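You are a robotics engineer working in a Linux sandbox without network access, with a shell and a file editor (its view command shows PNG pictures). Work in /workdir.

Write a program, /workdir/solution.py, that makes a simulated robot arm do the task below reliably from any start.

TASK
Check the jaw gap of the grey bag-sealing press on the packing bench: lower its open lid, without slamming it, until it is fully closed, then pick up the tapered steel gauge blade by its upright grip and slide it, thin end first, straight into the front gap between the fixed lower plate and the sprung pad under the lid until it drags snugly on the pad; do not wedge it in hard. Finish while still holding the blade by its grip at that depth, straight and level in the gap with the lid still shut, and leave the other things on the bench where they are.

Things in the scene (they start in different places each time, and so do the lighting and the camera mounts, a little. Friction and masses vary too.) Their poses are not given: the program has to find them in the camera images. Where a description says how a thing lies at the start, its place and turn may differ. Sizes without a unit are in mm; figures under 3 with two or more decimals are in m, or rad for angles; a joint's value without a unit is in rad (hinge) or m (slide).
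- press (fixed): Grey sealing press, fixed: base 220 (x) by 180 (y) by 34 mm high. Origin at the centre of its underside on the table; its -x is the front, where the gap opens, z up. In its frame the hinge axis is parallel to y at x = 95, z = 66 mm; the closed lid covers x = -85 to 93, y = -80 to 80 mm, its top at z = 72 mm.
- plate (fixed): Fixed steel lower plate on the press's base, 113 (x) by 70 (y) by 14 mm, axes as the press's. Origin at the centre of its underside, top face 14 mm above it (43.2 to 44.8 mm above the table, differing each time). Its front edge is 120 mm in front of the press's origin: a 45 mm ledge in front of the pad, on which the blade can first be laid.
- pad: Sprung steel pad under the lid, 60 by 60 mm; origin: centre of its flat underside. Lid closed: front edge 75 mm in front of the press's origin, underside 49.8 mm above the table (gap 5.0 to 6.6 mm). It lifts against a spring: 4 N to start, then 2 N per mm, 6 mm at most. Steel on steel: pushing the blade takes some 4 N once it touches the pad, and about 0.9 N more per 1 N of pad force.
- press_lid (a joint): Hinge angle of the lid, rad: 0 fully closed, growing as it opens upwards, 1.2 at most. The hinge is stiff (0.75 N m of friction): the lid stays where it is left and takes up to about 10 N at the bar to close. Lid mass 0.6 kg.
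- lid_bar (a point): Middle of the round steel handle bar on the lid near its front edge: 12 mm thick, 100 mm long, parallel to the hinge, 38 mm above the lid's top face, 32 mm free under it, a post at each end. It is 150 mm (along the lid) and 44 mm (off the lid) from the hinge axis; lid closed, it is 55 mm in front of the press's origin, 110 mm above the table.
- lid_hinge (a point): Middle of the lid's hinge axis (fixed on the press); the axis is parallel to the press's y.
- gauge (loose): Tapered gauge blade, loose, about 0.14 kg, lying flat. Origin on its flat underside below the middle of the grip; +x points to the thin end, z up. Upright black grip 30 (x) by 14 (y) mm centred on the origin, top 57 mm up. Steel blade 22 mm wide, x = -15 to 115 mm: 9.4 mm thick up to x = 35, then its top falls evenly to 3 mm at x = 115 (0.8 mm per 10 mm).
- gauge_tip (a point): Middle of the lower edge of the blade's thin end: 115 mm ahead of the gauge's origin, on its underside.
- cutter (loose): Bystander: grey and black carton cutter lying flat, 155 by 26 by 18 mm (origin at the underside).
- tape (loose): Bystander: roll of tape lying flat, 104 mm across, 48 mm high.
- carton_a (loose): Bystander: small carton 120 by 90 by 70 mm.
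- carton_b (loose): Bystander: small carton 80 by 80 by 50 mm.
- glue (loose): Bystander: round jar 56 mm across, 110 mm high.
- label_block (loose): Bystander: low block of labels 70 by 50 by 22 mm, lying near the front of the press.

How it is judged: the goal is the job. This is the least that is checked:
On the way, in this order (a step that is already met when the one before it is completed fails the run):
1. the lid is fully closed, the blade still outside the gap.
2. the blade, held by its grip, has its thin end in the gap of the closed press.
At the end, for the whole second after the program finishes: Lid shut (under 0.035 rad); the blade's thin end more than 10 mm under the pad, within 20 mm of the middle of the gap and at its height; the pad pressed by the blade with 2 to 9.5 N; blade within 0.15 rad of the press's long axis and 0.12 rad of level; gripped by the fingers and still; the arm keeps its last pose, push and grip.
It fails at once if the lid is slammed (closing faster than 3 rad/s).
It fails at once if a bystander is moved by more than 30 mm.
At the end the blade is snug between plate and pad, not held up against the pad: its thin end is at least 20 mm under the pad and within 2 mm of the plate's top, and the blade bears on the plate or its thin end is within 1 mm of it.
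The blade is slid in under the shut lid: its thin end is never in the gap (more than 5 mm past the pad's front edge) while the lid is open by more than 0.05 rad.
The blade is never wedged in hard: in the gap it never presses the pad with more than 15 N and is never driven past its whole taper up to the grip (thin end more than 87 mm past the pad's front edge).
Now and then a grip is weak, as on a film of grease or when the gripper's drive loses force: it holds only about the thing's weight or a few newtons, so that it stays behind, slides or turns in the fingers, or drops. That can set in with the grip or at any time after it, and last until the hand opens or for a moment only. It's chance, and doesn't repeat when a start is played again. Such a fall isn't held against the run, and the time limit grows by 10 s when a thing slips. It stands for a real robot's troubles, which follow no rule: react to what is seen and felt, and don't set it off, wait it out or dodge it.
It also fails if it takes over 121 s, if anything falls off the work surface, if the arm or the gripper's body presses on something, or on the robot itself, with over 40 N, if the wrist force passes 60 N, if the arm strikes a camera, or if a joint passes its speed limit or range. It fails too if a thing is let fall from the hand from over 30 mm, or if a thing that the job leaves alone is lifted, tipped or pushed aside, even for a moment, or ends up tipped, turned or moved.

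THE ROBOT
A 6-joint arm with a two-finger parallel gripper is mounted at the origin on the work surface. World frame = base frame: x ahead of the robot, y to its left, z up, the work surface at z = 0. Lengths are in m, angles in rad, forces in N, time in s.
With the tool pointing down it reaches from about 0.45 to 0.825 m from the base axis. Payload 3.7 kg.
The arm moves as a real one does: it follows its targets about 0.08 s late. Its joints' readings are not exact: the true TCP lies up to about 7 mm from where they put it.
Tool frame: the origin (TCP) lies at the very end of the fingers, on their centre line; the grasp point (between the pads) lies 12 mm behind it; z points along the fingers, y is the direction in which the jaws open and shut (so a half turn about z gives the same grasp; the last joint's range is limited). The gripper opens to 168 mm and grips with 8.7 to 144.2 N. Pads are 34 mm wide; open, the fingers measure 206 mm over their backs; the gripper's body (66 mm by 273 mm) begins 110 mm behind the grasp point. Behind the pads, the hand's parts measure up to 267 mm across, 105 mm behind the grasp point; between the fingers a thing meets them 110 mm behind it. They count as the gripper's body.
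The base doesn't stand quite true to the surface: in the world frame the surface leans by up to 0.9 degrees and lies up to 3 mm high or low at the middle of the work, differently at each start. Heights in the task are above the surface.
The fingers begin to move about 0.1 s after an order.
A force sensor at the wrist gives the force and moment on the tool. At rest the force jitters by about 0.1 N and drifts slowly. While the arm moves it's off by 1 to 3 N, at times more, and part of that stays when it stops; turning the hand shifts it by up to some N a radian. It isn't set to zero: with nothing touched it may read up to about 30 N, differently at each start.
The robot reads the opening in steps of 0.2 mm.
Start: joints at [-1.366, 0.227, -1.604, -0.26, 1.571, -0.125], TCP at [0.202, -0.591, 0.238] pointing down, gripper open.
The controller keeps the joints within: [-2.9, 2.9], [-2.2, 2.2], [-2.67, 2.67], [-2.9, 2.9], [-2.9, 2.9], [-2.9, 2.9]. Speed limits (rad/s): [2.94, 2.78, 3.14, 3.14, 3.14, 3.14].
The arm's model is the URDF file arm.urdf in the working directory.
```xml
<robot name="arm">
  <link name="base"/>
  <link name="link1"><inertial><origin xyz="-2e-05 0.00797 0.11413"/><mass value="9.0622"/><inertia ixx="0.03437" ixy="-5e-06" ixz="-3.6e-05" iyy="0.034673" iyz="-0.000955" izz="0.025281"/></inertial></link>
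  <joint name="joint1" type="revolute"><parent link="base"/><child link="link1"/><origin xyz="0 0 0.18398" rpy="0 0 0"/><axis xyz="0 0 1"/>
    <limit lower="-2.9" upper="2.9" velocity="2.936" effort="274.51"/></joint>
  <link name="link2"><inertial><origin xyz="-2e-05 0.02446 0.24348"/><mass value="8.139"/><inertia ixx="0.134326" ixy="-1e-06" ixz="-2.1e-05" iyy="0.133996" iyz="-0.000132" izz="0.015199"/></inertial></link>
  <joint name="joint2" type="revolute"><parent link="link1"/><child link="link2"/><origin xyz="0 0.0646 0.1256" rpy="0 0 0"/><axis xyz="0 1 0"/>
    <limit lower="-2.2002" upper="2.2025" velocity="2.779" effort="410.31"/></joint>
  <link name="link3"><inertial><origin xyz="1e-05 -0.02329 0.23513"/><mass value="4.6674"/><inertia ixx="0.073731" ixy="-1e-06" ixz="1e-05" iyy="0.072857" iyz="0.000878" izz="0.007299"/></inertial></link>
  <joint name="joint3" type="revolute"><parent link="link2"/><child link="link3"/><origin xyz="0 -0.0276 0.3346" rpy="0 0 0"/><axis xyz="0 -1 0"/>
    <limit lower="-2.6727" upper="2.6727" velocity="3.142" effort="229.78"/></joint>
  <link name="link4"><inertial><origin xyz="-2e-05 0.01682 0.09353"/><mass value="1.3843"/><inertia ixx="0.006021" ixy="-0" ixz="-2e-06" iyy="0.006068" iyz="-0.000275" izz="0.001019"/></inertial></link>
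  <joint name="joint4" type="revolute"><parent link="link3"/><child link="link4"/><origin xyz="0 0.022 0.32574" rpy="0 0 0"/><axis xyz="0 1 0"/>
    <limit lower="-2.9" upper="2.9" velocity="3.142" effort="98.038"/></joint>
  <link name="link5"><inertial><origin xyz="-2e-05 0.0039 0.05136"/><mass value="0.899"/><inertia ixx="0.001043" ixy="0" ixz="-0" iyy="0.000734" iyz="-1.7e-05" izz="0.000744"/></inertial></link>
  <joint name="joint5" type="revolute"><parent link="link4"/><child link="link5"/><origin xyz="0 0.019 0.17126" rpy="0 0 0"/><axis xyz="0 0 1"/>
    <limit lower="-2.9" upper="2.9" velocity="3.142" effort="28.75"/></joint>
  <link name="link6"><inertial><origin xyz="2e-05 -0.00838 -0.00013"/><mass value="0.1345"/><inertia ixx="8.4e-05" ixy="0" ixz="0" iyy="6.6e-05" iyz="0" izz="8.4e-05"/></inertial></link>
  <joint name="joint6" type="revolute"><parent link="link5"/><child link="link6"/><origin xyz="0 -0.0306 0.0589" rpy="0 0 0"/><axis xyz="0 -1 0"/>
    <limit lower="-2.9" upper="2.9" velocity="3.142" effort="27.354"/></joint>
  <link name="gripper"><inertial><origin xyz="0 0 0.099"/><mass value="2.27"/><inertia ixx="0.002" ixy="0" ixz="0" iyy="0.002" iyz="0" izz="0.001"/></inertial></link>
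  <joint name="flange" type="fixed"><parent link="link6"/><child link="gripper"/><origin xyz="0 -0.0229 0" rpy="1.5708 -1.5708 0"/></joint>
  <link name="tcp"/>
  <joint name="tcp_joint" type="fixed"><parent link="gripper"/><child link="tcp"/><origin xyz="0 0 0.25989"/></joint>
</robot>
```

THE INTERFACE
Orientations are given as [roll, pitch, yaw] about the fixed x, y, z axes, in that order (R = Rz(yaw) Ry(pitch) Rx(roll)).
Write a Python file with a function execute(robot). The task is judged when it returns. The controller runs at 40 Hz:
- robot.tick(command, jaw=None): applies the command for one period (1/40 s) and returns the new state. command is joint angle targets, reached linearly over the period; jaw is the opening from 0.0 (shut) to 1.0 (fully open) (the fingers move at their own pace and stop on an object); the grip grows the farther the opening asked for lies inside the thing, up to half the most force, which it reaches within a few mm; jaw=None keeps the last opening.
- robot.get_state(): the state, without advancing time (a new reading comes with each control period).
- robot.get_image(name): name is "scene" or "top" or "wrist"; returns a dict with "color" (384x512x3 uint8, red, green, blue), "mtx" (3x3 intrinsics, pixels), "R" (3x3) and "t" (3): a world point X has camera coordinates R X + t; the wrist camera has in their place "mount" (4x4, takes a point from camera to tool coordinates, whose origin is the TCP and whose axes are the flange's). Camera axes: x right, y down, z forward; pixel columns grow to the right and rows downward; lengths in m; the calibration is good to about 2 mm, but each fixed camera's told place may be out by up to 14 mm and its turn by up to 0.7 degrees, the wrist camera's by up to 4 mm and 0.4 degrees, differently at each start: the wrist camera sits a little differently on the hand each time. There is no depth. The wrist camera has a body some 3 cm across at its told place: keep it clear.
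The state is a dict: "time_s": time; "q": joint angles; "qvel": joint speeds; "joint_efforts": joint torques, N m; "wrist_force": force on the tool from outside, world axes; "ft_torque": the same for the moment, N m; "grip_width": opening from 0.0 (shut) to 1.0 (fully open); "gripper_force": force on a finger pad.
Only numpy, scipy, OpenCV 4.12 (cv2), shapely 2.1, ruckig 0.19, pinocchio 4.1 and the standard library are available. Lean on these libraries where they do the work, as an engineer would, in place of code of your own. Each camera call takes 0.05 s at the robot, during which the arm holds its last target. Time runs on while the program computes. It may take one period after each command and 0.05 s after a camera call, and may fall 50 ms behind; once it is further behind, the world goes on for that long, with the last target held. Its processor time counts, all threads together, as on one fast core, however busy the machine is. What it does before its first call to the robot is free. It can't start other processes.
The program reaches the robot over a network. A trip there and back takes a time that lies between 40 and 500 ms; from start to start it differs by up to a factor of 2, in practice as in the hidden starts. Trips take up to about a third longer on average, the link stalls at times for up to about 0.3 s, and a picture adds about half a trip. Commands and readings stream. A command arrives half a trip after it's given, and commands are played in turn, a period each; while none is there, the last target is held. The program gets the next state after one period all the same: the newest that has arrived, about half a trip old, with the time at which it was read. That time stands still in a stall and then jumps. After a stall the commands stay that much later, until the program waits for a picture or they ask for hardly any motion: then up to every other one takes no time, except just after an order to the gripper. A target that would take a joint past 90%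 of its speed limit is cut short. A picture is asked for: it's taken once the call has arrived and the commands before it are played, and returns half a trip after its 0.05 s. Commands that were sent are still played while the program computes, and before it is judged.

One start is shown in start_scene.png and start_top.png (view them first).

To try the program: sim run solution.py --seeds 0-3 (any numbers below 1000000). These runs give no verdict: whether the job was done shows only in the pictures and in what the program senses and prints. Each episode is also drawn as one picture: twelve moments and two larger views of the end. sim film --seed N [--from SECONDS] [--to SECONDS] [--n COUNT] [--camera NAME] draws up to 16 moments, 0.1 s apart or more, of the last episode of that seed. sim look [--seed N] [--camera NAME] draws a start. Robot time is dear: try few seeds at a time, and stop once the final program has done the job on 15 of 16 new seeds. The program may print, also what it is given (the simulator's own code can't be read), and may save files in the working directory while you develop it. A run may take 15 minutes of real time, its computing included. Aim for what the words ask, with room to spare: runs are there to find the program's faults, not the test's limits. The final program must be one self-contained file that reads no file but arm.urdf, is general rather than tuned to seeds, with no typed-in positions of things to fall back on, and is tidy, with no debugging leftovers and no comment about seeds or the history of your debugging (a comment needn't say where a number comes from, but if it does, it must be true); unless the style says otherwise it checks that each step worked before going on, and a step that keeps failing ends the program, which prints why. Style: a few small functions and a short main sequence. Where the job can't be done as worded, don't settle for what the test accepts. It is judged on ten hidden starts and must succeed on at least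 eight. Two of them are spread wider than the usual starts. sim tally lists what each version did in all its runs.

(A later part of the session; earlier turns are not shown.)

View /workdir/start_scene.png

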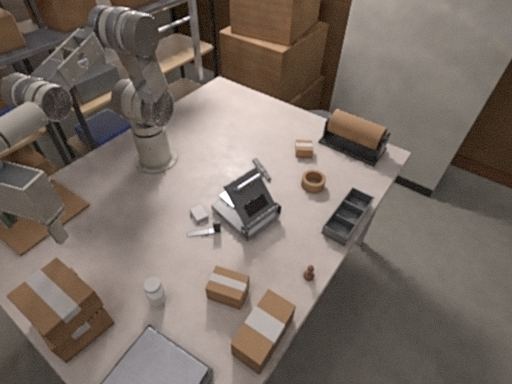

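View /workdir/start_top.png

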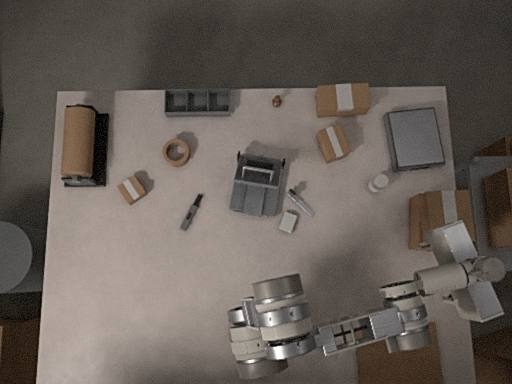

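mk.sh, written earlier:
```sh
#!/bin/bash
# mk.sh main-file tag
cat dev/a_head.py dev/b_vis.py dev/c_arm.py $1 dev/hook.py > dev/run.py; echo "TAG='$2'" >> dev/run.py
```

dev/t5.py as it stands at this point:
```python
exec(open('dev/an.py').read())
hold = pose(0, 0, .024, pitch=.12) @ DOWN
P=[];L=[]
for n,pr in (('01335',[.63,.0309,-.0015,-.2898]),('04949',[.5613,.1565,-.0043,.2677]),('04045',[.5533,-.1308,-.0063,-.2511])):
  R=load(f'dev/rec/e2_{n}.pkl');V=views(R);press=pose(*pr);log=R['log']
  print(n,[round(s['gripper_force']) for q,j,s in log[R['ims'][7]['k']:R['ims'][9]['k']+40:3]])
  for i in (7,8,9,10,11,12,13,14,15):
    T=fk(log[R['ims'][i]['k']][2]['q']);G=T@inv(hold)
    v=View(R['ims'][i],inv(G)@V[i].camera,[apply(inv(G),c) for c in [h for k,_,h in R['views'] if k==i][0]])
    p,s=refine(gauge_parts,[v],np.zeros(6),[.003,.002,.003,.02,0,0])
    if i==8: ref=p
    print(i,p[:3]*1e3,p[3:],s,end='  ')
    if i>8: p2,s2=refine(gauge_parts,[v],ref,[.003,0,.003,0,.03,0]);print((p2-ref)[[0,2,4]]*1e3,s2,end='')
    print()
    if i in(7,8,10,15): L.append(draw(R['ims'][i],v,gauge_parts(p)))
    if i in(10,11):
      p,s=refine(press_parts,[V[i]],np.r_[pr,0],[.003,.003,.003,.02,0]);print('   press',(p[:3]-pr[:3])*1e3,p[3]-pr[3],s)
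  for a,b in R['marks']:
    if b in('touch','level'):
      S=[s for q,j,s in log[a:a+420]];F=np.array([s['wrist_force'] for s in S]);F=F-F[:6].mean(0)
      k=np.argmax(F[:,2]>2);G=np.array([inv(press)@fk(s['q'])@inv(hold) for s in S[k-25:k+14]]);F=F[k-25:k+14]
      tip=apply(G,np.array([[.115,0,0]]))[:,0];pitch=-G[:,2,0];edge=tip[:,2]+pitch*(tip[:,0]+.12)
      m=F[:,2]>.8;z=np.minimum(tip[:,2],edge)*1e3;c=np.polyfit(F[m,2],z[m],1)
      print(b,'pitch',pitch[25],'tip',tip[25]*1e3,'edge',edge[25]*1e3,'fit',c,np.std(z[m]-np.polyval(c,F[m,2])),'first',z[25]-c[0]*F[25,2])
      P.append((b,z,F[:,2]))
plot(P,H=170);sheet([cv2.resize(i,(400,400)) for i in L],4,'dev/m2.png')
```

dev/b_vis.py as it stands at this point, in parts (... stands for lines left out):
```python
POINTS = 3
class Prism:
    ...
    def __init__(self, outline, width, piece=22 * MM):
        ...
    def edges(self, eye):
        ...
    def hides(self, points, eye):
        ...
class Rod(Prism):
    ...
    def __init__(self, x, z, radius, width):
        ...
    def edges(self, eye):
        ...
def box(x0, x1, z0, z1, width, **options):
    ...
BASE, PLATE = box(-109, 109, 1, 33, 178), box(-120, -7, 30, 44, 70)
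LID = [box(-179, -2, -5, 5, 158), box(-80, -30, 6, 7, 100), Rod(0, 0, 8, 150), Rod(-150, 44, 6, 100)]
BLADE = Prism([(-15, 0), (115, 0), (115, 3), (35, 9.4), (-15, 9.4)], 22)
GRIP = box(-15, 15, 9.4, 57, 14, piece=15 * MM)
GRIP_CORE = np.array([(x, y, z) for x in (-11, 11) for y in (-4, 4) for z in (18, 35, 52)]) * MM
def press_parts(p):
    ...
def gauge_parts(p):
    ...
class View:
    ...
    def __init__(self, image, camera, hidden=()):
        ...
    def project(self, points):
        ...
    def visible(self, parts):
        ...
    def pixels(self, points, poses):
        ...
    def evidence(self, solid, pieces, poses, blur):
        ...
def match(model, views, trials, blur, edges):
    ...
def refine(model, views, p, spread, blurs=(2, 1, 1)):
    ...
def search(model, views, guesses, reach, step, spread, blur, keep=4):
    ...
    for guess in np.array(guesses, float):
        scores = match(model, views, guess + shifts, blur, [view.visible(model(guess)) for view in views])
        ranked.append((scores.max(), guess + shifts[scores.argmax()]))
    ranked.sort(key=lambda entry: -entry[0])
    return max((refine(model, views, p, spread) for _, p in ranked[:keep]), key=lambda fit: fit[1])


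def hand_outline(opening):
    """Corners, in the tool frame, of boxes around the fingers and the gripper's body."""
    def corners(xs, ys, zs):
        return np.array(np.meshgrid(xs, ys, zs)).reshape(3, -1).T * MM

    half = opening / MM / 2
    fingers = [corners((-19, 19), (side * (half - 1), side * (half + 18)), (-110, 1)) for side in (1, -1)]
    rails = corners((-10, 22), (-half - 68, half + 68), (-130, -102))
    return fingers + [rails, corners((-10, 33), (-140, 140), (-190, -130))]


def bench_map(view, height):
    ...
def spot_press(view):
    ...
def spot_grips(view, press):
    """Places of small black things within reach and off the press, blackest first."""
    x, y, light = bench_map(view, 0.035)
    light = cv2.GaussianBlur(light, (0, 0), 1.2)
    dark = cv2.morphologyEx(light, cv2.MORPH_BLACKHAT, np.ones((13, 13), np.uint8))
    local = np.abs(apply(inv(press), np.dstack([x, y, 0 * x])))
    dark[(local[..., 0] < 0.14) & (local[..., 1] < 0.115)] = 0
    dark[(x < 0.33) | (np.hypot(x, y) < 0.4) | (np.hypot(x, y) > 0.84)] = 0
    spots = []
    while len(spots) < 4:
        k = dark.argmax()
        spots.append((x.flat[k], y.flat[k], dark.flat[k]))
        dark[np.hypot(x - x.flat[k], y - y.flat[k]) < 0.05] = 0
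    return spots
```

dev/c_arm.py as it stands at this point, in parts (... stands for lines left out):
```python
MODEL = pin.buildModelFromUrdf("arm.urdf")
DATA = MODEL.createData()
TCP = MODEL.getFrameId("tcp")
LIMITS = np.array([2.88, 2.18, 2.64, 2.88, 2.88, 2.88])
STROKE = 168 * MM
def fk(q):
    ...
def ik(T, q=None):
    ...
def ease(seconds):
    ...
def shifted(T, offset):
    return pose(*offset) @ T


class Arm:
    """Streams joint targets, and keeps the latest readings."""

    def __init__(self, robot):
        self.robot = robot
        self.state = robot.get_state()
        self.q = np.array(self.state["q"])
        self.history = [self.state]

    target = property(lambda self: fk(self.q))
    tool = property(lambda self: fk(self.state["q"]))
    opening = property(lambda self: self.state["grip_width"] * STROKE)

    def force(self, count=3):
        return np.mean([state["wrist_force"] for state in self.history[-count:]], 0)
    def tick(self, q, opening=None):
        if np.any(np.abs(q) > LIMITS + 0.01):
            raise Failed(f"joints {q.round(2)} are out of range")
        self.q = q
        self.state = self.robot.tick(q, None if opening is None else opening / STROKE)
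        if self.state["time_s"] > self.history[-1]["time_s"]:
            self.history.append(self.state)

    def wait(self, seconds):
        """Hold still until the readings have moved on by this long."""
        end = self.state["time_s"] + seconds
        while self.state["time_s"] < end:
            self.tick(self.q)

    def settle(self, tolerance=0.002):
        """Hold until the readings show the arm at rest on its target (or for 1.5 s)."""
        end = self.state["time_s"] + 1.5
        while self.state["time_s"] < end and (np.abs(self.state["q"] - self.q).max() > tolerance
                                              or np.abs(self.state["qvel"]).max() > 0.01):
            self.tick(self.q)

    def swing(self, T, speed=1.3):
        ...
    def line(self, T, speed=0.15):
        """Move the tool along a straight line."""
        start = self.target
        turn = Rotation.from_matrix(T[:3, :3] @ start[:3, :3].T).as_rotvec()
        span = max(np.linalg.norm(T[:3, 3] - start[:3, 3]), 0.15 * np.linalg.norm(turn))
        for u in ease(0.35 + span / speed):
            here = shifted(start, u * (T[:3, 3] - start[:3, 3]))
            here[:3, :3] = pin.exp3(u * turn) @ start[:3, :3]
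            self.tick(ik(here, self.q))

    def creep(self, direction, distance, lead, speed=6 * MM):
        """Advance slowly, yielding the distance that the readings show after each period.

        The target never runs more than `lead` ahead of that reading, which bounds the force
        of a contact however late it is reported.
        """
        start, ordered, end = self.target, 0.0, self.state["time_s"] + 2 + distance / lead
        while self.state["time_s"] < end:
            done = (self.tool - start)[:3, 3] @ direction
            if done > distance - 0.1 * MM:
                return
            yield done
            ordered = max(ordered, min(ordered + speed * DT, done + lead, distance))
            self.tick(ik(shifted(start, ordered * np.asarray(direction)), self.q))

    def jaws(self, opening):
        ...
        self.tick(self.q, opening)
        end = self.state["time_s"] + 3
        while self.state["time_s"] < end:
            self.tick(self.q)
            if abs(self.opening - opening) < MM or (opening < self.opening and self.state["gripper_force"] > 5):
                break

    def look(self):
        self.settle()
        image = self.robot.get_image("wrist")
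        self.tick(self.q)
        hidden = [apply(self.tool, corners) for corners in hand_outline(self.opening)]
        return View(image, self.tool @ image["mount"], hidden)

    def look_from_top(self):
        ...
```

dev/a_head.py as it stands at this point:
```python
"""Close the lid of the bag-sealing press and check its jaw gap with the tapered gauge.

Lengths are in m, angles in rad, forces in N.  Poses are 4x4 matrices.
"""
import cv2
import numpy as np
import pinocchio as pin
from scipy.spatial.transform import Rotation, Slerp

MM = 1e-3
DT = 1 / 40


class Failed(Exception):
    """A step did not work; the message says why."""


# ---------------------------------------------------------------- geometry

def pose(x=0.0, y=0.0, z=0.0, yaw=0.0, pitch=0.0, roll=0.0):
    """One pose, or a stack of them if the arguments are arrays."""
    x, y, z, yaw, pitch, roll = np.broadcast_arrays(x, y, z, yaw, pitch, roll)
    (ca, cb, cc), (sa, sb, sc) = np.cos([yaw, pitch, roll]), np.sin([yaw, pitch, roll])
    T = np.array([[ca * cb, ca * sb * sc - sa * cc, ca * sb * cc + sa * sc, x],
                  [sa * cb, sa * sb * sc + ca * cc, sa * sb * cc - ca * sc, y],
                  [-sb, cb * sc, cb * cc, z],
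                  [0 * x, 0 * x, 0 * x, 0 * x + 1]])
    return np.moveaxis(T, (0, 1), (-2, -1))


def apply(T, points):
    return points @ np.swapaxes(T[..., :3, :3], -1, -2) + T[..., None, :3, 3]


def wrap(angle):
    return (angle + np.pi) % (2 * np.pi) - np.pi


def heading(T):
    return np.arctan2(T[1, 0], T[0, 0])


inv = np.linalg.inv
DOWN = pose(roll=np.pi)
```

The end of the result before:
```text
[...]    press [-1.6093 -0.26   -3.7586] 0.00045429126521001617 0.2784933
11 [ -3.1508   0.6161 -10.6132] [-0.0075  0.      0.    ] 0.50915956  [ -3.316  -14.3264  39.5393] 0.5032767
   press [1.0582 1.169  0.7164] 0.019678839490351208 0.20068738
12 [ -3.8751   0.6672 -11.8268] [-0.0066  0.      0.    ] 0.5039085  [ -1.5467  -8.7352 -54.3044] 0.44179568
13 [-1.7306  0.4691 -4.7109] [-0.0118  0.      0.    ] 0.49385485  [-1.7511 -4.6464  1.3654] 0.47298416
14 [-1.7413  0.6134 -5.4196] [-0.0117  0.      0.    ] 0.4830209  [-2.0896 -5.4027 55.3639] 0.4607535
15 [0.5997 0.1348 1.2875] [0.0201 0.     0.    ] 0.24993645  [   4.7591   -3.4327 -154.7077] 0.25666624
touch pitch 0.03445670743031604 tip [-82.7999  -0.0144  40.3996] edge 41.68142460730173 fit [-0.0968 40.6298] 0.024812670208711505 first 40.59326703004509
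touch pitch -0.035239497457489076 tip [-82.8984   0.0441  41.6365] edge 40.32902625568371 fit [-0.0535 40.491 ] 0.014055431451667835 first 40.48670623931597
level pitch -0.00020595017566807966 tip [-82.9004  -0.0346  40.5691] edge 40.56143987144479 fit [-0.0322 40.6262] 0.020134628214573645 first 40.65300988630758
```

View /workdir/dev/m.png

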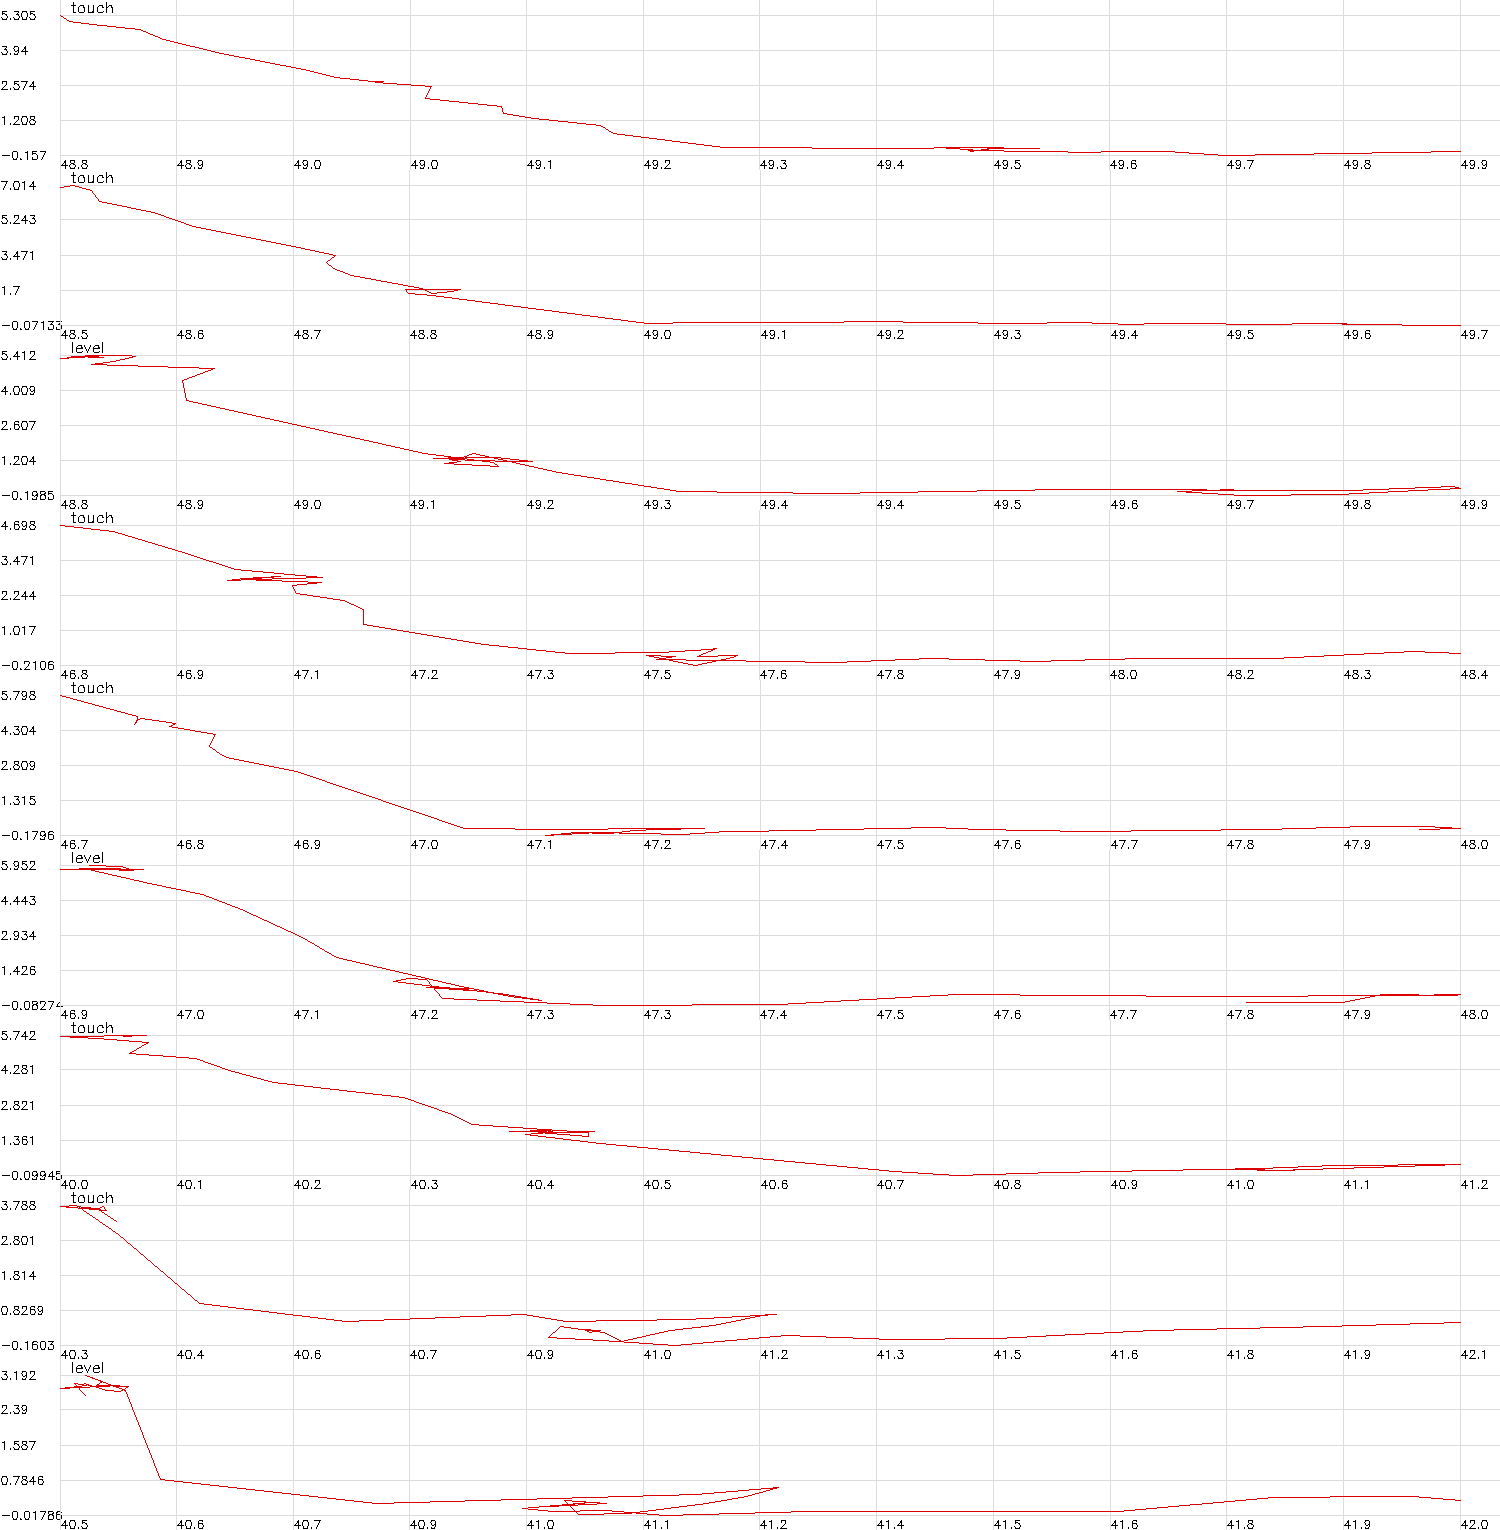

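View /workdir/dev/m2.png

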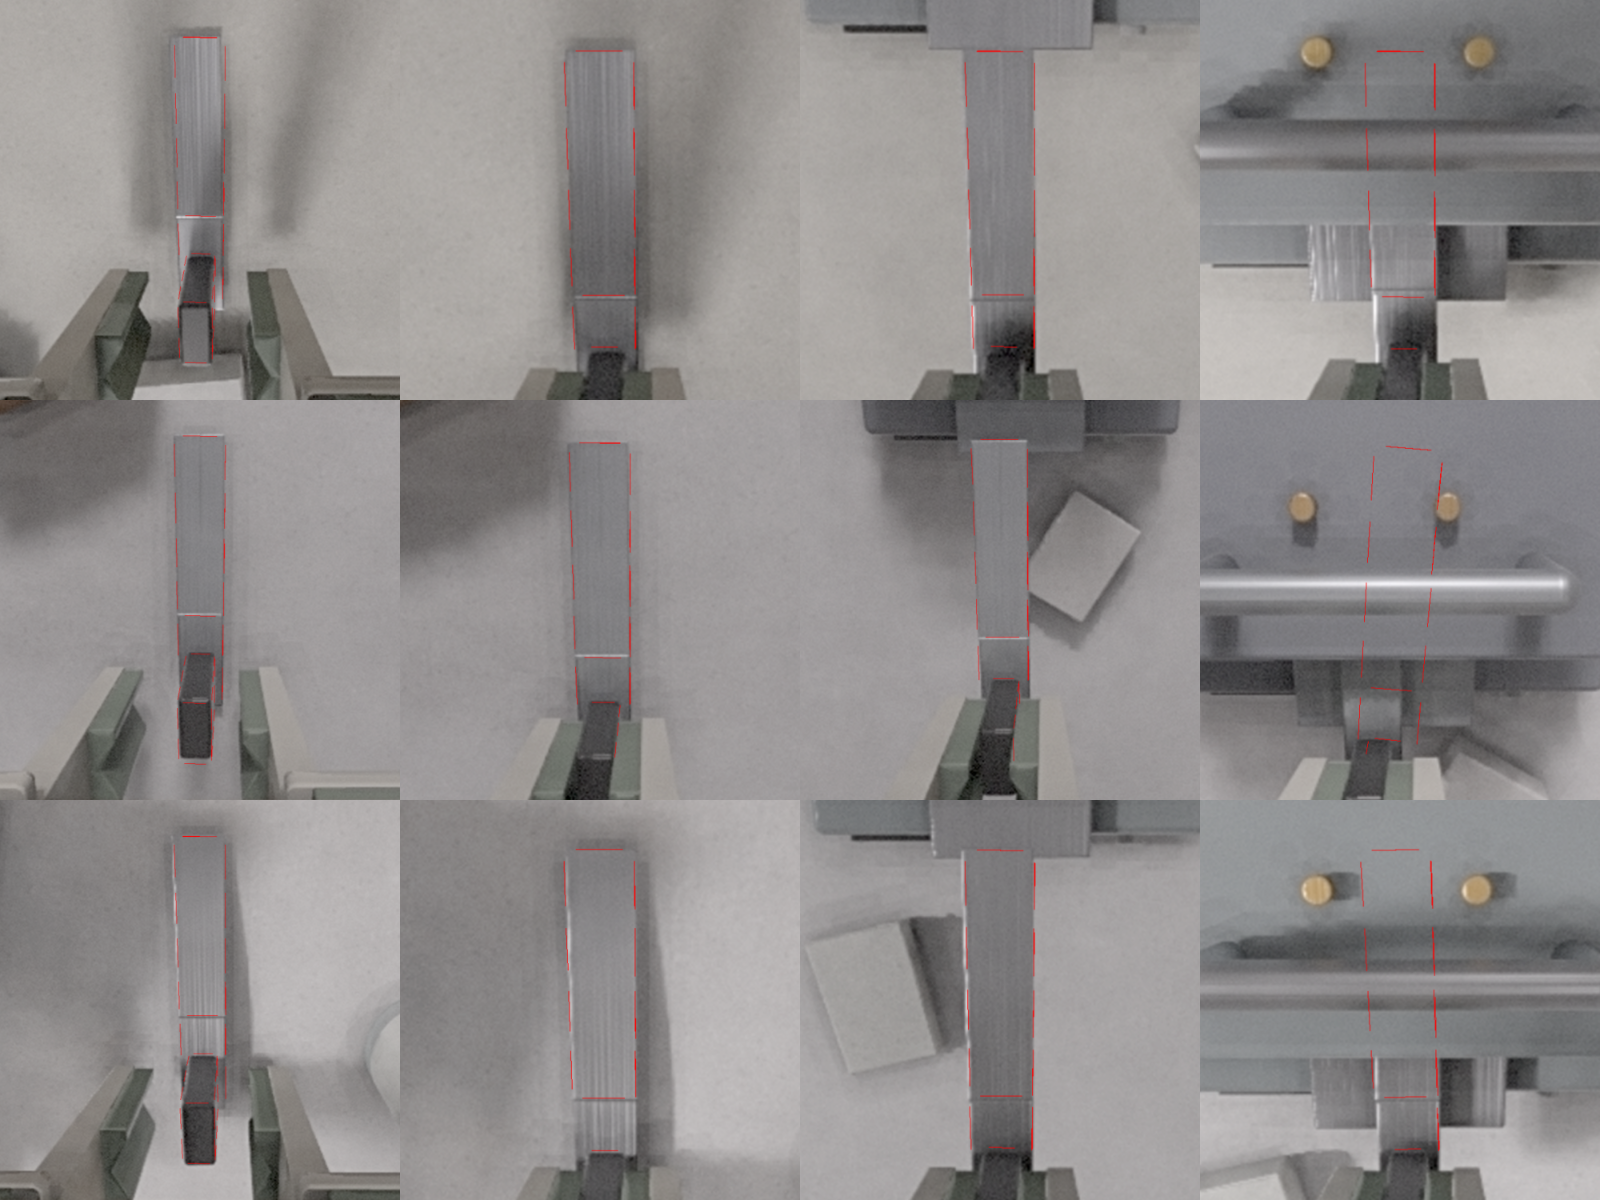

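```bash
cd /workdir; cat > dev/t6.py <<'E'
exec(open('dev/an.py').read())
L=[];P=[]
for n in ('01335','04949','04045'):
  R=load(f'dev/rec/e2_{n}.pkl')
  L.append(np.hstack([cv2.resize((255*(R['ims'][i]['color'][...,::-1]/255.)**.5).astype(np.uint8)[160:295,215:270],None,fx=3.5,fy=3.5,interpolation=2) for i in range(8,16)]))
cv2.imwrite('dev/m.png',np.vstack(L))
E
python3 dev/t6.py
```

View /workdir/dev/m.png

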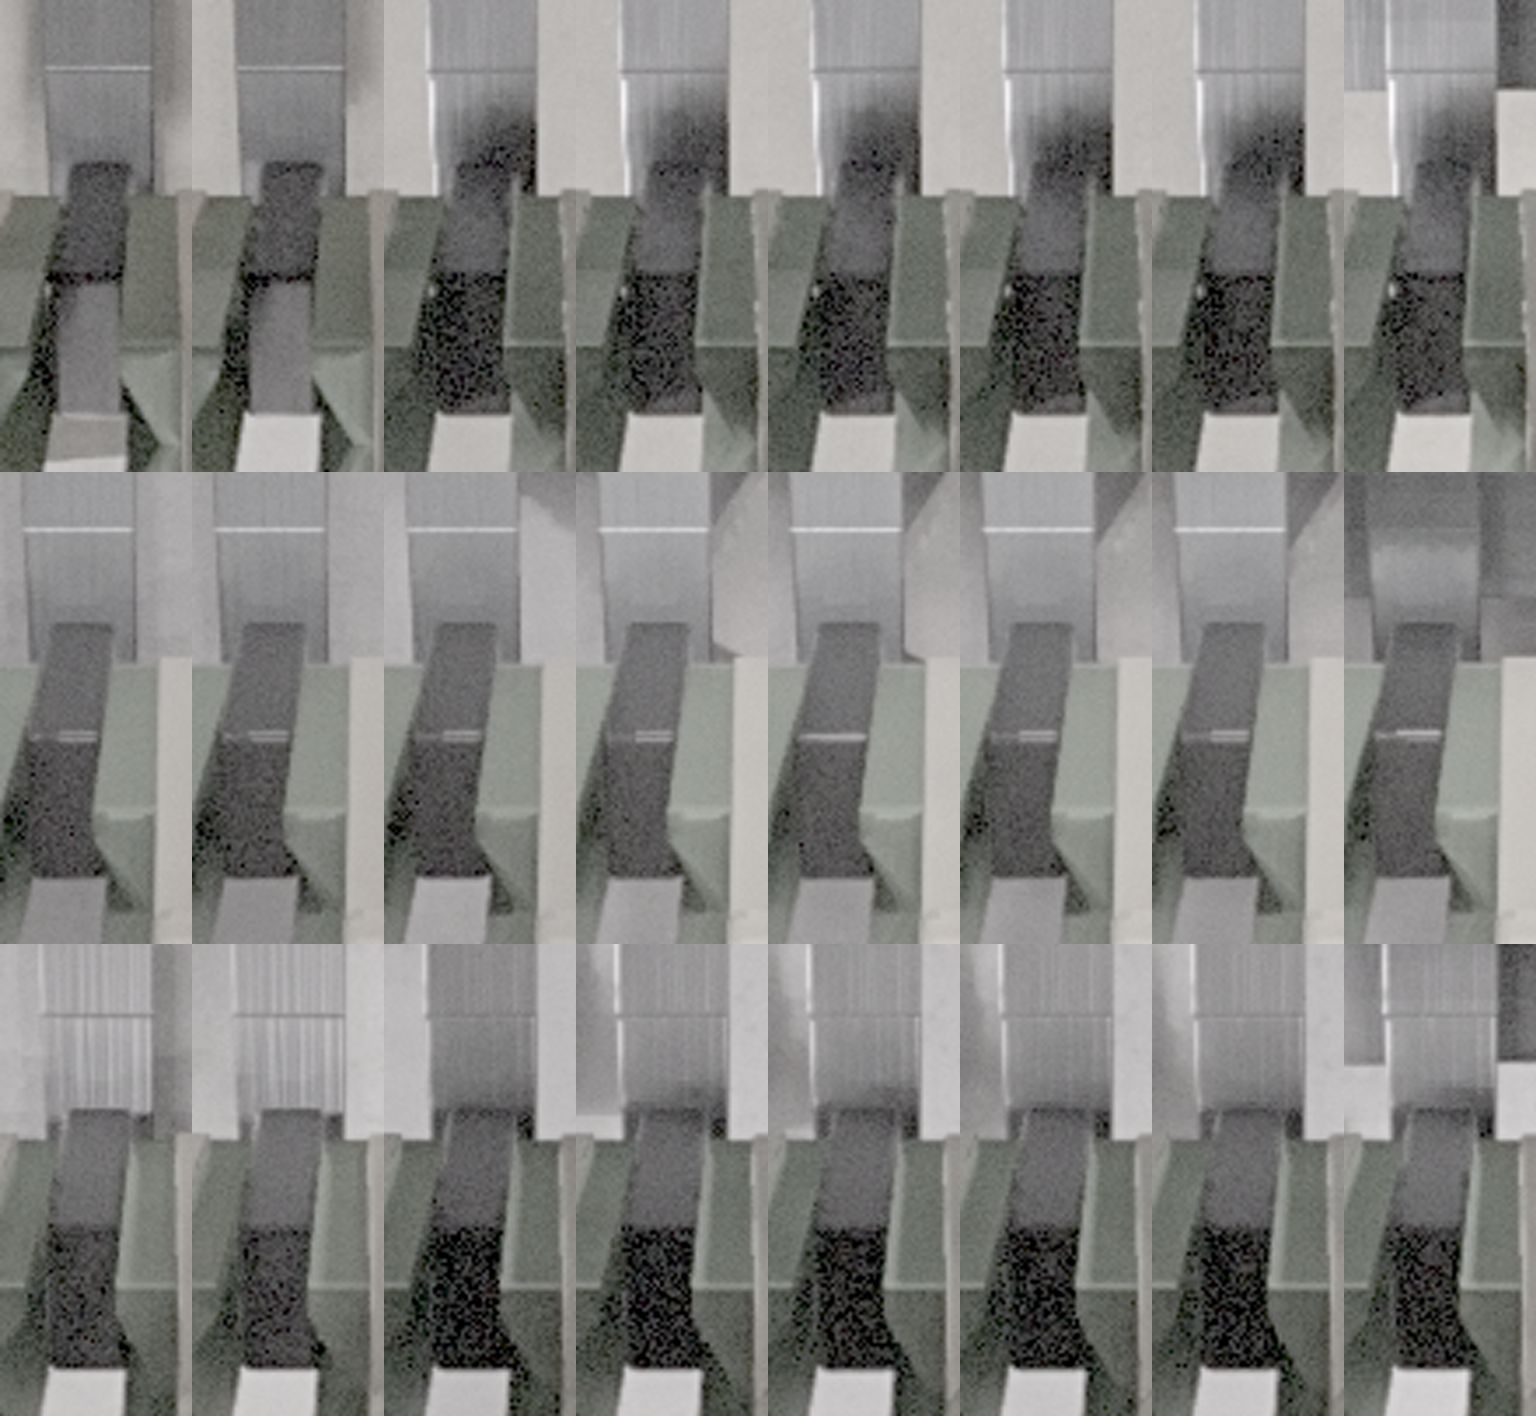

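```bash
cd /workdir; python3 - <<'E'
s=open('dev/b_vis.py').read()
s=s.replace("spots.append((x.flat[k], y.flat[k], dark.flat[k]))","spots.append((x.flat[k], y.flat[k]))")
s=s.replace('''def hand_outline(opening):
    """Corners, in the tool frame, of boxes around the fingers and the gripper's body."""
    def corners(xs, ys, zs):
        return np.array(np.meshgrid(xs, ys, zs)).reshape(3, -1).T * MM

''','''def corners(xs, ys, zs):
    return np.array(np.meshgrid(xs, ys, zs)).reshape(3, -1).T * MM


def hand_outline(opening):
    """Corners, in the tool frame, of boxes around the fingers and the gripper's body."""
''')
s+='''

def black_share(view, gauge):
    """How much of the grip of a gauge at this pose looks black."""
    return np.mean(cv2.remap(view.black, *view.pixels(GRIP_CORE, gauge[None]), cv2.INTER_LINEAR) > 0)


def grip_back(view, gauge, near, reach):
    """Where along the gauge the black top of the grip ends, seen between the fingers."""
    x = near + np.arange(reach, -reach, -0.1 * MM)
    strip = np.dstack(np.broadcast_arrays(x[:, None], np.linspace(-2, 2, 5) * MM, 57 * MM))
    smooth = cv2.GaussianBlur(view.light, (0, 0), 1)
    light = cv2.remap(smooth, view.project(apply(gauge, strip)), None, cv2.INTER_LINEAR).mean(1)
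    rise = light[16:] - light[:-16]
    return x[8 + rise.argmax()] if rise.max() > 0.15 else np.inf
'''
open('dev/b_vis.py','w').write(s)
s=open('dev/c_arm.py').read()
s=s.replace('''def ease(''','''def reachable(T):
    try:
        return np.all(np.abs(ik(T)[:5]) < LIMITS[:5] - 0.03)
    except Failed:
        return False


def wrist_excess(T, limit):
    """The turn about the vertical that brings the last joint within the limit at this pose."""
    q = ik(T)[5]
    return q - np.clip(q, -limit, limit)


def ease(''')
s=s.replace("def look(self):","def look(self, hidden=()):").replace("hidden = [apply(self.tool, corners) for corners in hand_outline(self.opening)]","hand = [apply(self.tool, outline) for outline in hand_outline(self.opening)]").replace('image["mount"], hidden)','image["mount"], [*hand, *hidden])')
s=s.replace("0.15 * np.linalg.norm(turn)","0.3 * np.linalg.norm(turn)")
a=s.index("    def creep(");b=s.index("    def jaws(")
s=s[:a]+'''    def creep(self, direction, distance, lead, bearing=None):
        """Advance slowly, yielding the distance gone and the change in force after each period.

        The target never runs more than `lead` ahead of the reported position, which bounds the
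        force of a contact however late it is reported.  With `bearing`, the height gives way so
        as to bear on the surface below with that force.
        """
        self.settle()
        self.wait(0.15)
        start, rest = self.target, self.force(6)
        ordered, lift, end = 0.0, 0.0, self.time + 3 + 1.2 * distance / lead
        while self.time < end:
            gone = (self.tool - start)[:3, 3] @ direction
            force = self.force(2) - rest
            yield gone, force
            if gone > distance - 0.3 * MM:
                return
            step = np.clip(min(gone + lead, distance) - ordered, 0, 8 * MM * DT)
            ordered += step
            if bearing is not None:
                lift = np.clip(lift + step * (force[2] - bearing) / 80, -3 * MM, 3 * MM)
            self.tick(ik(shifted(start, ordered * direction + lift * UP), self.q))

'''+s[b:]
s=s.replace('''    target = property''','''    time = property(lambda self: self.state["time_s"])
    target = property''').replace('self.state["time_s"] +','self.time +').replace('self.state["time_s"] <','self.time <').replace('if self.state["time_s"] >','if self.time >')
open('dev/c_arm.py','w').write(s)
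s=open('dev/a_head.py').read()
s+="UP = np.array([0.0, 0.0, 1.0])\n"
s=s.replace(", Slerp","").replace('''

# ------''','''

class Slipped(Exception):
    """The gauge is no longer where the fingers took it."""


# ------''',1).replace("import cv2\n","from collections import namedtuple\n\nimport cv2\n")
open('dev/a_head.py','w').write(s)
E
cat > dev/d_main.py <<'E'


# ---------------------------------------------------------------- the lid

def find_press(arm, top):
    """Look at the press from either side.  Returns its parameters and the views."""
    x, y = spot_press(top)
    arm.tick(arm.q, 0.0)
    arm.line(shifted(arm.target, 0.12 * UP), 0.3)
    for _ in range(2):
        views = []
        for side in (-0.12, 0.12):
            arm.swing(pose(x - 0.09, y + side, 0.35, pitch=-0.2) @ DOWN)
            views.append(arm.look())
        guesses = [(x, y, 0, yaw, lid) for yaw in np.arange(-0.8, 0.81, 0.1) for lid in np.arange(0.36, 1.21, 0.12)]
        p, quality = search(press_parts, views, guesses, 90 * MM, 9 * MM, [4 * MM, 4 * MM, 3 * MM, 0.03, 0.05], 3, 5)
        print(f"press at {p.round(3)}, match {quality:.2f}")
        if quality > 0.27:
            return p, views
        x, y = p[:2]
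    raise Failed("the press was not recognised")


def push_lid(arm, press, angle):
    """Push the bar forwards, then down, with shut fingers.  Returns the bench's height as felt."""
    def at_bar(angle, behind, above, pitch=0.0):
        bar = (pose(95 * MM, 0, 66 * MM, pitch=angle) @ pose(-150 * MM, 0, 44 * MM))[:3, 3]
        return press @ pose(bar[0] + behind * MM, 0, bar[2] + above * MM, pitch=pitch) @ DOWN

    if angle > 0.5:
        arm.swing(at_bar(angle, 42, 60, -0.15))
        arm.line(at_bar(angle, 42, -10, -0.15))
        for u in ease(1.2 + 2.5 * (angle - 0.45)):
            behind = 42 - 17 * min(1, 2.5 * u)
            arm.tick(ik(at_bar(angle + u * (0.45 - angle), behind, -10 - 8 * u, -0.15), arm.q))
        angle = 0.45
        arm.line(at_bar(angle, 32, 30, -0.15))
    arm.line(at_bar(max(angle, 0.07), 2, 28))
    for u in ease(2.2):
        arm.tick(ik(at_bar(max(0.07, angle + u * (0.07 - angle)), 2 - 3 * u, 28 - 22 * min(1, 2 * u)), arm.q))
    stopped = any(force[2] > 8 for _, force in arm.creep(-UP, 25 * MM, 0.9 * MM))
    height = arm.tool[2, 3] - 116 * MM
    arm.line(shifted(arm.target, 0.07 * UP))
    return height if stopped else None


def close_lid(arm, p):
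    """Shut the lid and see that it is shut.  Returns the pose of the press."""
    for _ in range(3):
        height = push_lid(arm, pose(*p[:4]), p[4])
        arm.swing(pose(*p[:4]) @ pose(-0.1, 0, 0.21, pitch=-0.1) @ DOWN)
        view = arm.look()
        guesses = [np.r_[p[:4], lid] for lid in np.arange(0, p[4] + 0.1, 0.06)]
        p, quality = search(press_parts, [view], guesses, 9 * MM, 3 * MM, [2 * MM, 2 * MM, 2 * MM, 0.01, 0.02], 2, 2)
        print(f"lid seen at {p[4]:.3f} rad, match {quality:.2f}", p, height)
        if height is not None and abs(height - p[2]) < 12 * MM and p[4] < 0.08:
            return pose(*p[:2], height, p[3])
    raise Failed("the lid does not shut")


# ---------------------------------------------------------------- finding and taking the gauge

PAD_EDGE, PLATE_EDGE, PLATE_TOP, LENGTH = -75 * MM, -120 * MM, 44 * MM, 115 * MM
LEDGE = -91 * MM  # where the thin end is first laid: on the plate, clear of the lid's front
JAWS_OPEN = 44 * MM
Grasp = namedtuple("Grasp", "tool back")  # the tool's pose and the back of the grip, in the gauge's frame


def at_tip(press, x, z, pitch=0.0):
    """Pose of the gauge, along the press, with its thin end at (x, z)."""
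    return press @ pose(x, 0, z, pitch=pitch) @ pose(-LENGTH)


def search_gauge(views, x, y, z, reach, blur):
    guesses = [(x, y, z, yaw, 0, 0) for yaw in np.arange(0, 2 * np.pi, 0.08)]
    p, quality = search(gauge_parts, views, guesses, reach, 3 * MM, [2 * MM, 2 * MM, 0, 0.03, 0, 0], blur, 3)
    return pose(*p), quality


def likely_gauges(top, views, press):
    """Poses at which the gauge may lie, the best match first."""
    fits = [search_gauge([top, *views], x, y, press[2, 3], 24 * MM, 1) for x, y in spot_grips(top, press)]
    for g, q in fits: print('  cand', g[:3, 3], heading(g), q, [black_share(v, g) for v in (top, *views)])
    return [gauge for gauge, _ in sorted(fits, key=lambda fit: -fit[1])]


def find_gauge(arm, guesses, press):
    """Look closely at each guess, from both sides, until one shows the blade and its upright grip."""
    lid = [apply(press, corners((-87, 95), (-82, 82), (60, 72)))]
    for guess in guesses:
        frame = pose(*guess[:2, 3], press[2, 3], heading(guess))
        if not reachable(frame @ pose(z=0.19) @ DOWN):
            continue
        frame = frame @ pose(yaw=wrist_excess(frame @ pose(z=0.19) @ DOWN, 2.5))
        spots = [frame @ pose(-0.03, side, 0.19) @ DOWN for side in (-0.13, 0.13)]
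        views = []
        for spot in sorted(filter(reachable, spots), key=lambda T: np.linalg.norm((T - arm.target)[:3, 3])):
            arm.swing(spot @ pose(yaw=-wrist_excess(spot, 2.85)))
            views.append(arm.look(lid))
        gauge, quality = search_gauge(views, *guess[:3, 3], 27 * MM, 2)
        black = min(black_share(view, gauge) for view in views)
        print(f"gauge? {gauge[:3, 3].round(3)} heading {heading(gauge):.2f}, match {quality:.2f}, black {black:.2f}")
        if quality > 0.25 and black > 0.7:
            return gauge
    raise Failed("the gauge was not found")


def plan_grasp(gauge, press):
    """The tool's pose on the gauge, leaning as needed to reach both the gauge and the gap."""
    for lean in (0.1, 0.17, 0.03, 0.24, -0.04, 0.31):
        tool = pose(z=24 * MM, pitch=lean) @ DOWN
        if reachable(gauge @ tool) and reachable(at_tip(press, LEDGE, PLATE_TOP - 8 * MM, -0.06) @ tool):
            return tool
    raise Failed("no grasp reaches both the gauge and the gap")


def take(arm, gauge, press):
    """Close the fingers on the grip.  Returns the grasp, and the gauge's pose once gripped."""
    tool = plan_grasp(gauge, press)
    excess = wrist_excess(gauge @ tool, 2.84)
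    gauge = gauge @ pose(yaw=excess)  # the closing fingers turn a gauge that the wrist cannot quite match
    arm.tick(arm.q, JAWS_OPEN)
    arm.swing(shifted(gauge @ tool, (0.16 - gauge[2, 3] - 0.024) * UP))
    arm.line(shifted(gauge @ tool, 0.01 * UP), 0.13)
    arm.line(gauge @ tool, 0.05)
    arm.jaws(0.0)
    arm.wait(0.2)
    if excess and arm.opening > 15.5 * MM:
        arm.line(gauge @ pose(z=2 * MM, yaw=excess) @ tool, 0.08)
        arm.jaws(JAWS_OPEN)
        arm.line(gauge @ tool, 0.08)
        arm.jaws(0.0)
        arm.wait(0.2)
    view = arm.look()
    return Grasp(tool, grip_back(view, arm.tool @ inv(tool), -15 * MM, 10 * MM)), gauge


def check_grip(arm, grasp):
    view = arm.look()
    if not 12.5 * MM < arm.opening < 15.5 * MM or not np.isfinite(grasp.back):
        raise Slipped("the fingers are not on the grip")
    moved = grip_back(view, arm.tool @ inv(grasp.tool), grasp.back, 5 * MM) - grasp.back
    print('  moved', moved * 1e3, grasp.back * 1e3, arm.time)
    if abs(moved) > 0.8 * MM:
        raise Slipped("the gauge has moved in the fingers")


def carry(arm, grasp, press):
    """Bring the gauge from the bench to above the ledge."""
    arm.line(shifted(arm.target, 20 * MM * UP), 0.06)
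    check_grip(arm, grasp)
    arm.line(shifted(arm.target, 0.125 * UP))
    arm.swing(at_tip(press, -0.11, 0.145) @ grasp.tool, 1.1)
    check_grip(arm, grasp)


# ---------------------------------------------------------------- the gap

def touch_plate(arm, grasp, press, height, pitch, clearance):
    """Lower the blade on to the ledge, nose down (pitch > 0) or nose up, from above `height`.

    Returns the height of the point that meets the plate: the thin end, or the plate's front edge.
    """
    behind = (LEDGE - PLATE_EDGE) * (pitch[1] < 0)
    arm.line(at_tip(press, LEDGE, height + clearance - behind * sum(pitch), sum(pitch)) @ grasp.tool, 0.03)
    for _, force in arm.creep(-UP, 2 * clearance, np.clip(clearance / 4, 0.7 * MM, 1.1 * MM)):
        if force[2] > 2:
            point = inv(press) @ arm.tool @ inv(grasp.tool) @ (LENGTH - behind, 0, 0, 1)
            give = 0.1 * MM * (1 - behind / LENGTH) ** 2  # of the grip, per N
            return point[2] + give * force[2]
    raise Slipped("the blade does not bear on the plate")


def lay_on_ledge(arm, grasp, press):
    """Find by touch the height and the pitch at which the blade lies flat on the plate."""
    rock, level = 0.03, 0.0
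    tip = touch_plate(arm, grasp, press, PLATE_TOP, (level, rock), 9 * MM)
    for _ in range(3):
        edge = touch_plate(arm, grasp, press, tip, (level, -rock), 2.5 * MM)
        first, tip = tip, touch_plate(arm, grasp, press, tip, (level, rock), 2.5 * MM)
        if abs(tip - first) < 0.25 * MM:
            found = (edge - tip) / (LEDGE - PLATE_EDGE)
            print('  level', first * 1e3, edge * 1e3, tip * 1e3, found, arm.time)
            if abs(found - level) < 0.85 * rock:
                arm.line(at_tip(press, LEDGE, tip + 0.8 * MM, found + 0.003) @ grasp.tool, 0.015)
                arm.line(at_tip(press, LEDGE, tip + 0.4 * MM, found + 0.003) @ grasp.tool, 0.015)
                return
            tip, level = max(tip, edge), found
    raise Slipped("the touches on the plate do not agree")


def depth(arm, grasp, press):
    """How far the thin end is past the pad's front edge."""
    return (inv(press) @ arm.tool @ inv(grasp.tool) @ (LENGTH, 0, 0, 1))[0] - PAD_EDGE


def slide_in(arm, grasp, press):
    """Slide along the plate, bearing lightly on it, until the pad has dragged for some mm."""
    ahead, start = press[:3, 0], depth(arm, grasp, press)
    drags, free, free_until = [], 0.0, 0.0
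    for gone, force in arm.creep(ahead, 62 * MM - start, 3 * MM, bearing=2.0):
        if np.linalg.norm(force) > 11:
            raise Slipped("the blade is blocked")
        drags.append(-force @ ahead - 0.25 * force[2])  # less the plate's share of the hand's own push
        if start + gone < 14 * MM:
            free = np.median(drags[-40:])
        drag = np.mean(drags[-5:]) - free
        if start + gone < 18 * MM or drag < 1.1:
            free_until = gone
        if gone - free_until > 5 * MM:
            arm.settle()
            arm.wait(0.2)
            check_grip(arm, grasp)
            print(f"snug: {depth(arm, grasp, press) / MM:.0f} mm under the pad, which drags with {drag:.1f} N", force)
            return
    raise Slipped("no drag of the pad was felt")


# ---------------------------------------------------------------- after a slip

def let_go(arm):
    arm.jaws(JAWS_OPEN)
    arm.line(shifted(arm.target, (0.19 - arm.target[2, 3]) * UP))


def put_back(arm, grasp, home):
    """Lay a gauge that hangs askew back in its place, rolling it down about its thin end."""
    def rolled(pitch):
        grip = home @ pose(LENGTH, pitch=pitch) @ pose(-LENGTH, 0, 38 * MM, pitch=-pitch)
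        return grip @ pose(z=-38 * MM) @ grasp.tool

    steep = 0.15
    if arm.target[2, 3] > 0.06:
        steep = 1.1
        arm.line(shifted(arm.target, (0.17 - arm.target[2, 3]) * UP))
        arm.swing(shifted(rolled(steep), 0.03 * UP), 1.0)
    arm.tick(arm.q, arm.opening - 0.4 * MM)  # a light grip, in which the gauge can turn
    arm.line(rolled(steep), 0.05)
    for u in ease(0.8 + 2 * steep):
        arm.tick(ik(rolled(steep * (1 - u)), arm.q))
    let_go(arm)


def leave_in_gap(arm, grasp, press):
    """Leave the gauge far enough under the pad that it stays there.  Returns its pose, or None."""
    if depth(arm, grasp, press) < 20 * MM:
        arm.line(at_tip(press, PAD_EDGE + depth(arm, grasp, press), PLATE_TOP + 3 * MM) @ grasp.tool, 0.03)
        any(np.linalg.norm(force) > 4 for _, force in arm.creep(press[:3, 0], 22 * MM - depth(arm, grasp, press), 3 * MM))
    if depth(arm, grasp, press) < 10 * MM:
        arm.line(at_tip(press, -0.1, PLATE_TOP + 6 * MM) @ grasp.tool, 0.05)
        return None
    gauge = at_tip(press, PAD_EDGE + min(depth(arm, grasp, press), 40 * MM), PLATE_TOP)
    let_go(arm)
    return gauge


def recover(arm, grasp, home, press, on_plate):
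    """Free the hand of the gauge.  Returns where to look for it."""
    if arm.opening > 10 * MM and on_plate:
        gauge = leave_in_gap(arm, grasp, press)
        if gauge is not None:
            return [gauge]
    if arm.opening > 10 * MM:
        put_back(arm, grasp, home)
    else:
        let_go(arm)
    return [home]


# ---------------------------------------------------------------- the job

def check_gap(arm):
    top = arm.look_from_top()
    p, views = find_press(arm, top)
    seen, _ = search(press_parts, [top], [p], 44 * MM, 4 * MM, [3 * MM, 3 * MM, 0, 0, 0], 1, 1)
    top.camera = shifted(top.camera, (p - seen)[:3])
    mark('lid')
    press = close_lid(arm, p)
    REC['press'] = press
    guesses = likely_gauges(top, views, press)
    for _ in range(4):
        grasp, home = take(arm, find_gauge(arm, guesses, press), press)
        REC['tool'] = grasp.tool
        on_plate = home[2, 3] > press[2, 3] + PLATE_TOP / 2
        mark('taken')
        try:
            if on_plate:
                arm.line(shifted(arm.target, press[:3, 0] * (LEDGE - PAD_EDGE - depth(arm, grasp, press))), 0.03)
            else:
                carry(arm, grasp, press)
                on_plate = True
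                arm.line(at_tip(press, LEDGE, PLATE_TOP + 14 * MM, 0.03) @ grasp.tool, 0.1)
            mark('ledge')
            lay_on_ledge(arm, grasp, press)
            mark('slide')
            slide_in(arm, grasp, press)
            return
        except Slipped as reason:
            print(f"{arm.time:.0f} s: {reason}; taking it again")
            mark('recover')
            guesses = recover(arm, grasp, home, press, on_plate)
    raise Failed("the gauge keeps slipping")


def execute(robot):
    try:
        check_gap(Arm(robot))
    except Failed as reason:
        print(f"stopped: {reason}")
E
dev/mk.sh dev/d_main.py m1; sim run dev/run.py --seeds 3-7
```

```text
seed 3: ran (13.43 s, 2.03 s of it while the program computed)
  peaks (forces smoothed over 0.04 s; joint_speed as a share of its limit): {'wrist_N': 6.58, 'joint_speed': 0.45}
  printed:
    press at [0.665 0.629 0.006 0.599 0.251], match 0.10
    stopped: the point [0.575 0.749 0.35 ] is out of reach
    dev/rec/m1_02093.pkl
seed 4: ran (13.32 s, 1.9 s of it while the program computed)
  peaks (forces smoothed over 0.04 s; joint_speed as a share of its limit): {'wrist_N': 3.2, 'joint_speed': 0.45}
  printed:
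    press at [ 0.655  0.606 -0.014 -0.777  0.318], match 0.07
    stopped: the point [0.565 0.726 0.35 ] is out of reach
    dev/rec/m1_01065.pkl
seed 5: ran (79.78 s, 4.06 s of it while the program computed)
  peaks (forces smoothed over 0.04 s; joint_speed as a share of its limit): {'wrist_N': 28.67, 'joint_speed': 0.41}
  printed:
    press at [ 0.625  0.161 -0.003 -0.136  0.517], match 0.44
    lid seen at 0.029 rad, match 0.45 [ 0.6244  0.161  -0.0058 -0.1354  0.0286] -0.002984461742866887
      cand [ 0.5555 -0.2441 -0.003 ] -3.069010795163929 0.38644207 [np.float64(1.0), np.float64(0.5833333333333334), np.float64(0.0)]
      cand [ 0.4442  0.3608 -0.003 ] 0.15422652027595335 0.4537027 [np.float64(1.0), np.float64(1.0), np.float64(0.6666666666666666)]
      cand [ 0.7718  0.3299 -0.003 ] -1.9939046492259431 0.32394293 [np.float64(1.0), np.float64(0.8333333333333334), np.float64(1.0)]
      cand [ 0.49   -0.2468 -0.003 ] -0.009554367640965716 0.34087166 [np.float64(0.8333333333333334), np.float64(0.8333333333333334), np.float64(0.0)]
    gauge? [ 0.445  0.359 -0.003] heading 0.12, match 0.46, black 1.00
      moved 2.999999999999994 -13.499999999999948 34.5667
    35 s: the gauge has moved in the fingers; taking it again
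    gauge? [ 0.448  0.358 -0.003] heading 0.13, match 0.48, black 1.00
      moved -1.214306433183765e-14 -13.399999999999949 49.45
      moved -1.214306433183765e-14 -13.399999999999949 52.7333
      level 40.771308323180726 40.87982786309748 40.77535131365969 0.0036026396357859676 66.925
      moved -1.214306433183765e-14 -13.399999999999949 78.1833
    snug: 46 mm under the pad, which drags with 2.1 N [-2.7847  0.2466  1.7571]
    dev/rec/m1_04530.pkl
seed 6: ran (2.78 s)
  peaks (forces smoothed over 0.04 s; joint_speed as a share of its limit): {'wrist_N': 5.76, 'joint_speed': 0.27}
  printed:
    stopped: the point [ 0.33  -0.808  0.35 ] is out of reach
    dev/rec/m1_02107.pkl
seed 7: ran (65.07 s, 3.78 s of it while the program computed)
  peaks (forces smoothed over 0.04 s; joint_speed as a share of its limit): {'wrist_N': 24.42, 'joint_speed': 0.6}
  printed:
    press at [ 0.606  0.094  0.    -0.163  0.807], match 0.38
    lid seen at 0.007 rad, match 0.42 [ 0.6096  0.0957 -0.0015 -0.1673  0.0068] -0.0016418281460440914
      cand [ 0.5266 -0.2545 -0.0016] -2.3530127034051214 0.37768018 [np.float64(0.9166666666666666), np.float64(0.9166666666666666), np.float64(0.0)]
      cand [ 0.5776  0.3431 -0.0016] -2.7207475092147204 0.45118737 [np.float64(0.8333333333333334), np.float64(0.9166666666666666), np.float64(1.0)]
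      cand [ 0.4702 -0.3103 -0.0016] 0.738411488191313 0.310772 [np.float64(1.0), np.float64(0.75), np.float64(0.0)]
      cand [ 0.7458  0.324  -0.0016] -0.8845086872290502 0.3298875 [np.float64(1.0), np.float64(1.0), np.float64(1.0)]
    gauge? [ 0.584  0.342 -0.002] heading -2.71, match 0.47, black 0.92
      moved -1.3877787807814457e-14 -19.39999999999991 34.4667
      moved -1.3877787807814457e-14 -19.39999999999991 39.1167
      level 39.209720970486835 39.22064231713161 39.2341454645791 -0.00046562577405137107 51.5583
      moved -0.10000000000001327 -19.39999999999991 63.5917
    snug: 56 mm under the pad, which drags with 1.8 N [-2.3287  0.2311  2.7666]
    dev/rec/m1_02291.pkl
seed 3 drawn, picture: /workdir/pics/film_15_3.png
seed 4 drawn, picture: /workdir/pics/film_15_4.png
seed 5 drawn, picture: /workdir/pics/film_15_5.png
seed 6 drawn, picture: /workdir/pics/film_15_6.png
seed 7 drawn, picture: /workdir/pics/film_15_7.png
5 run
```

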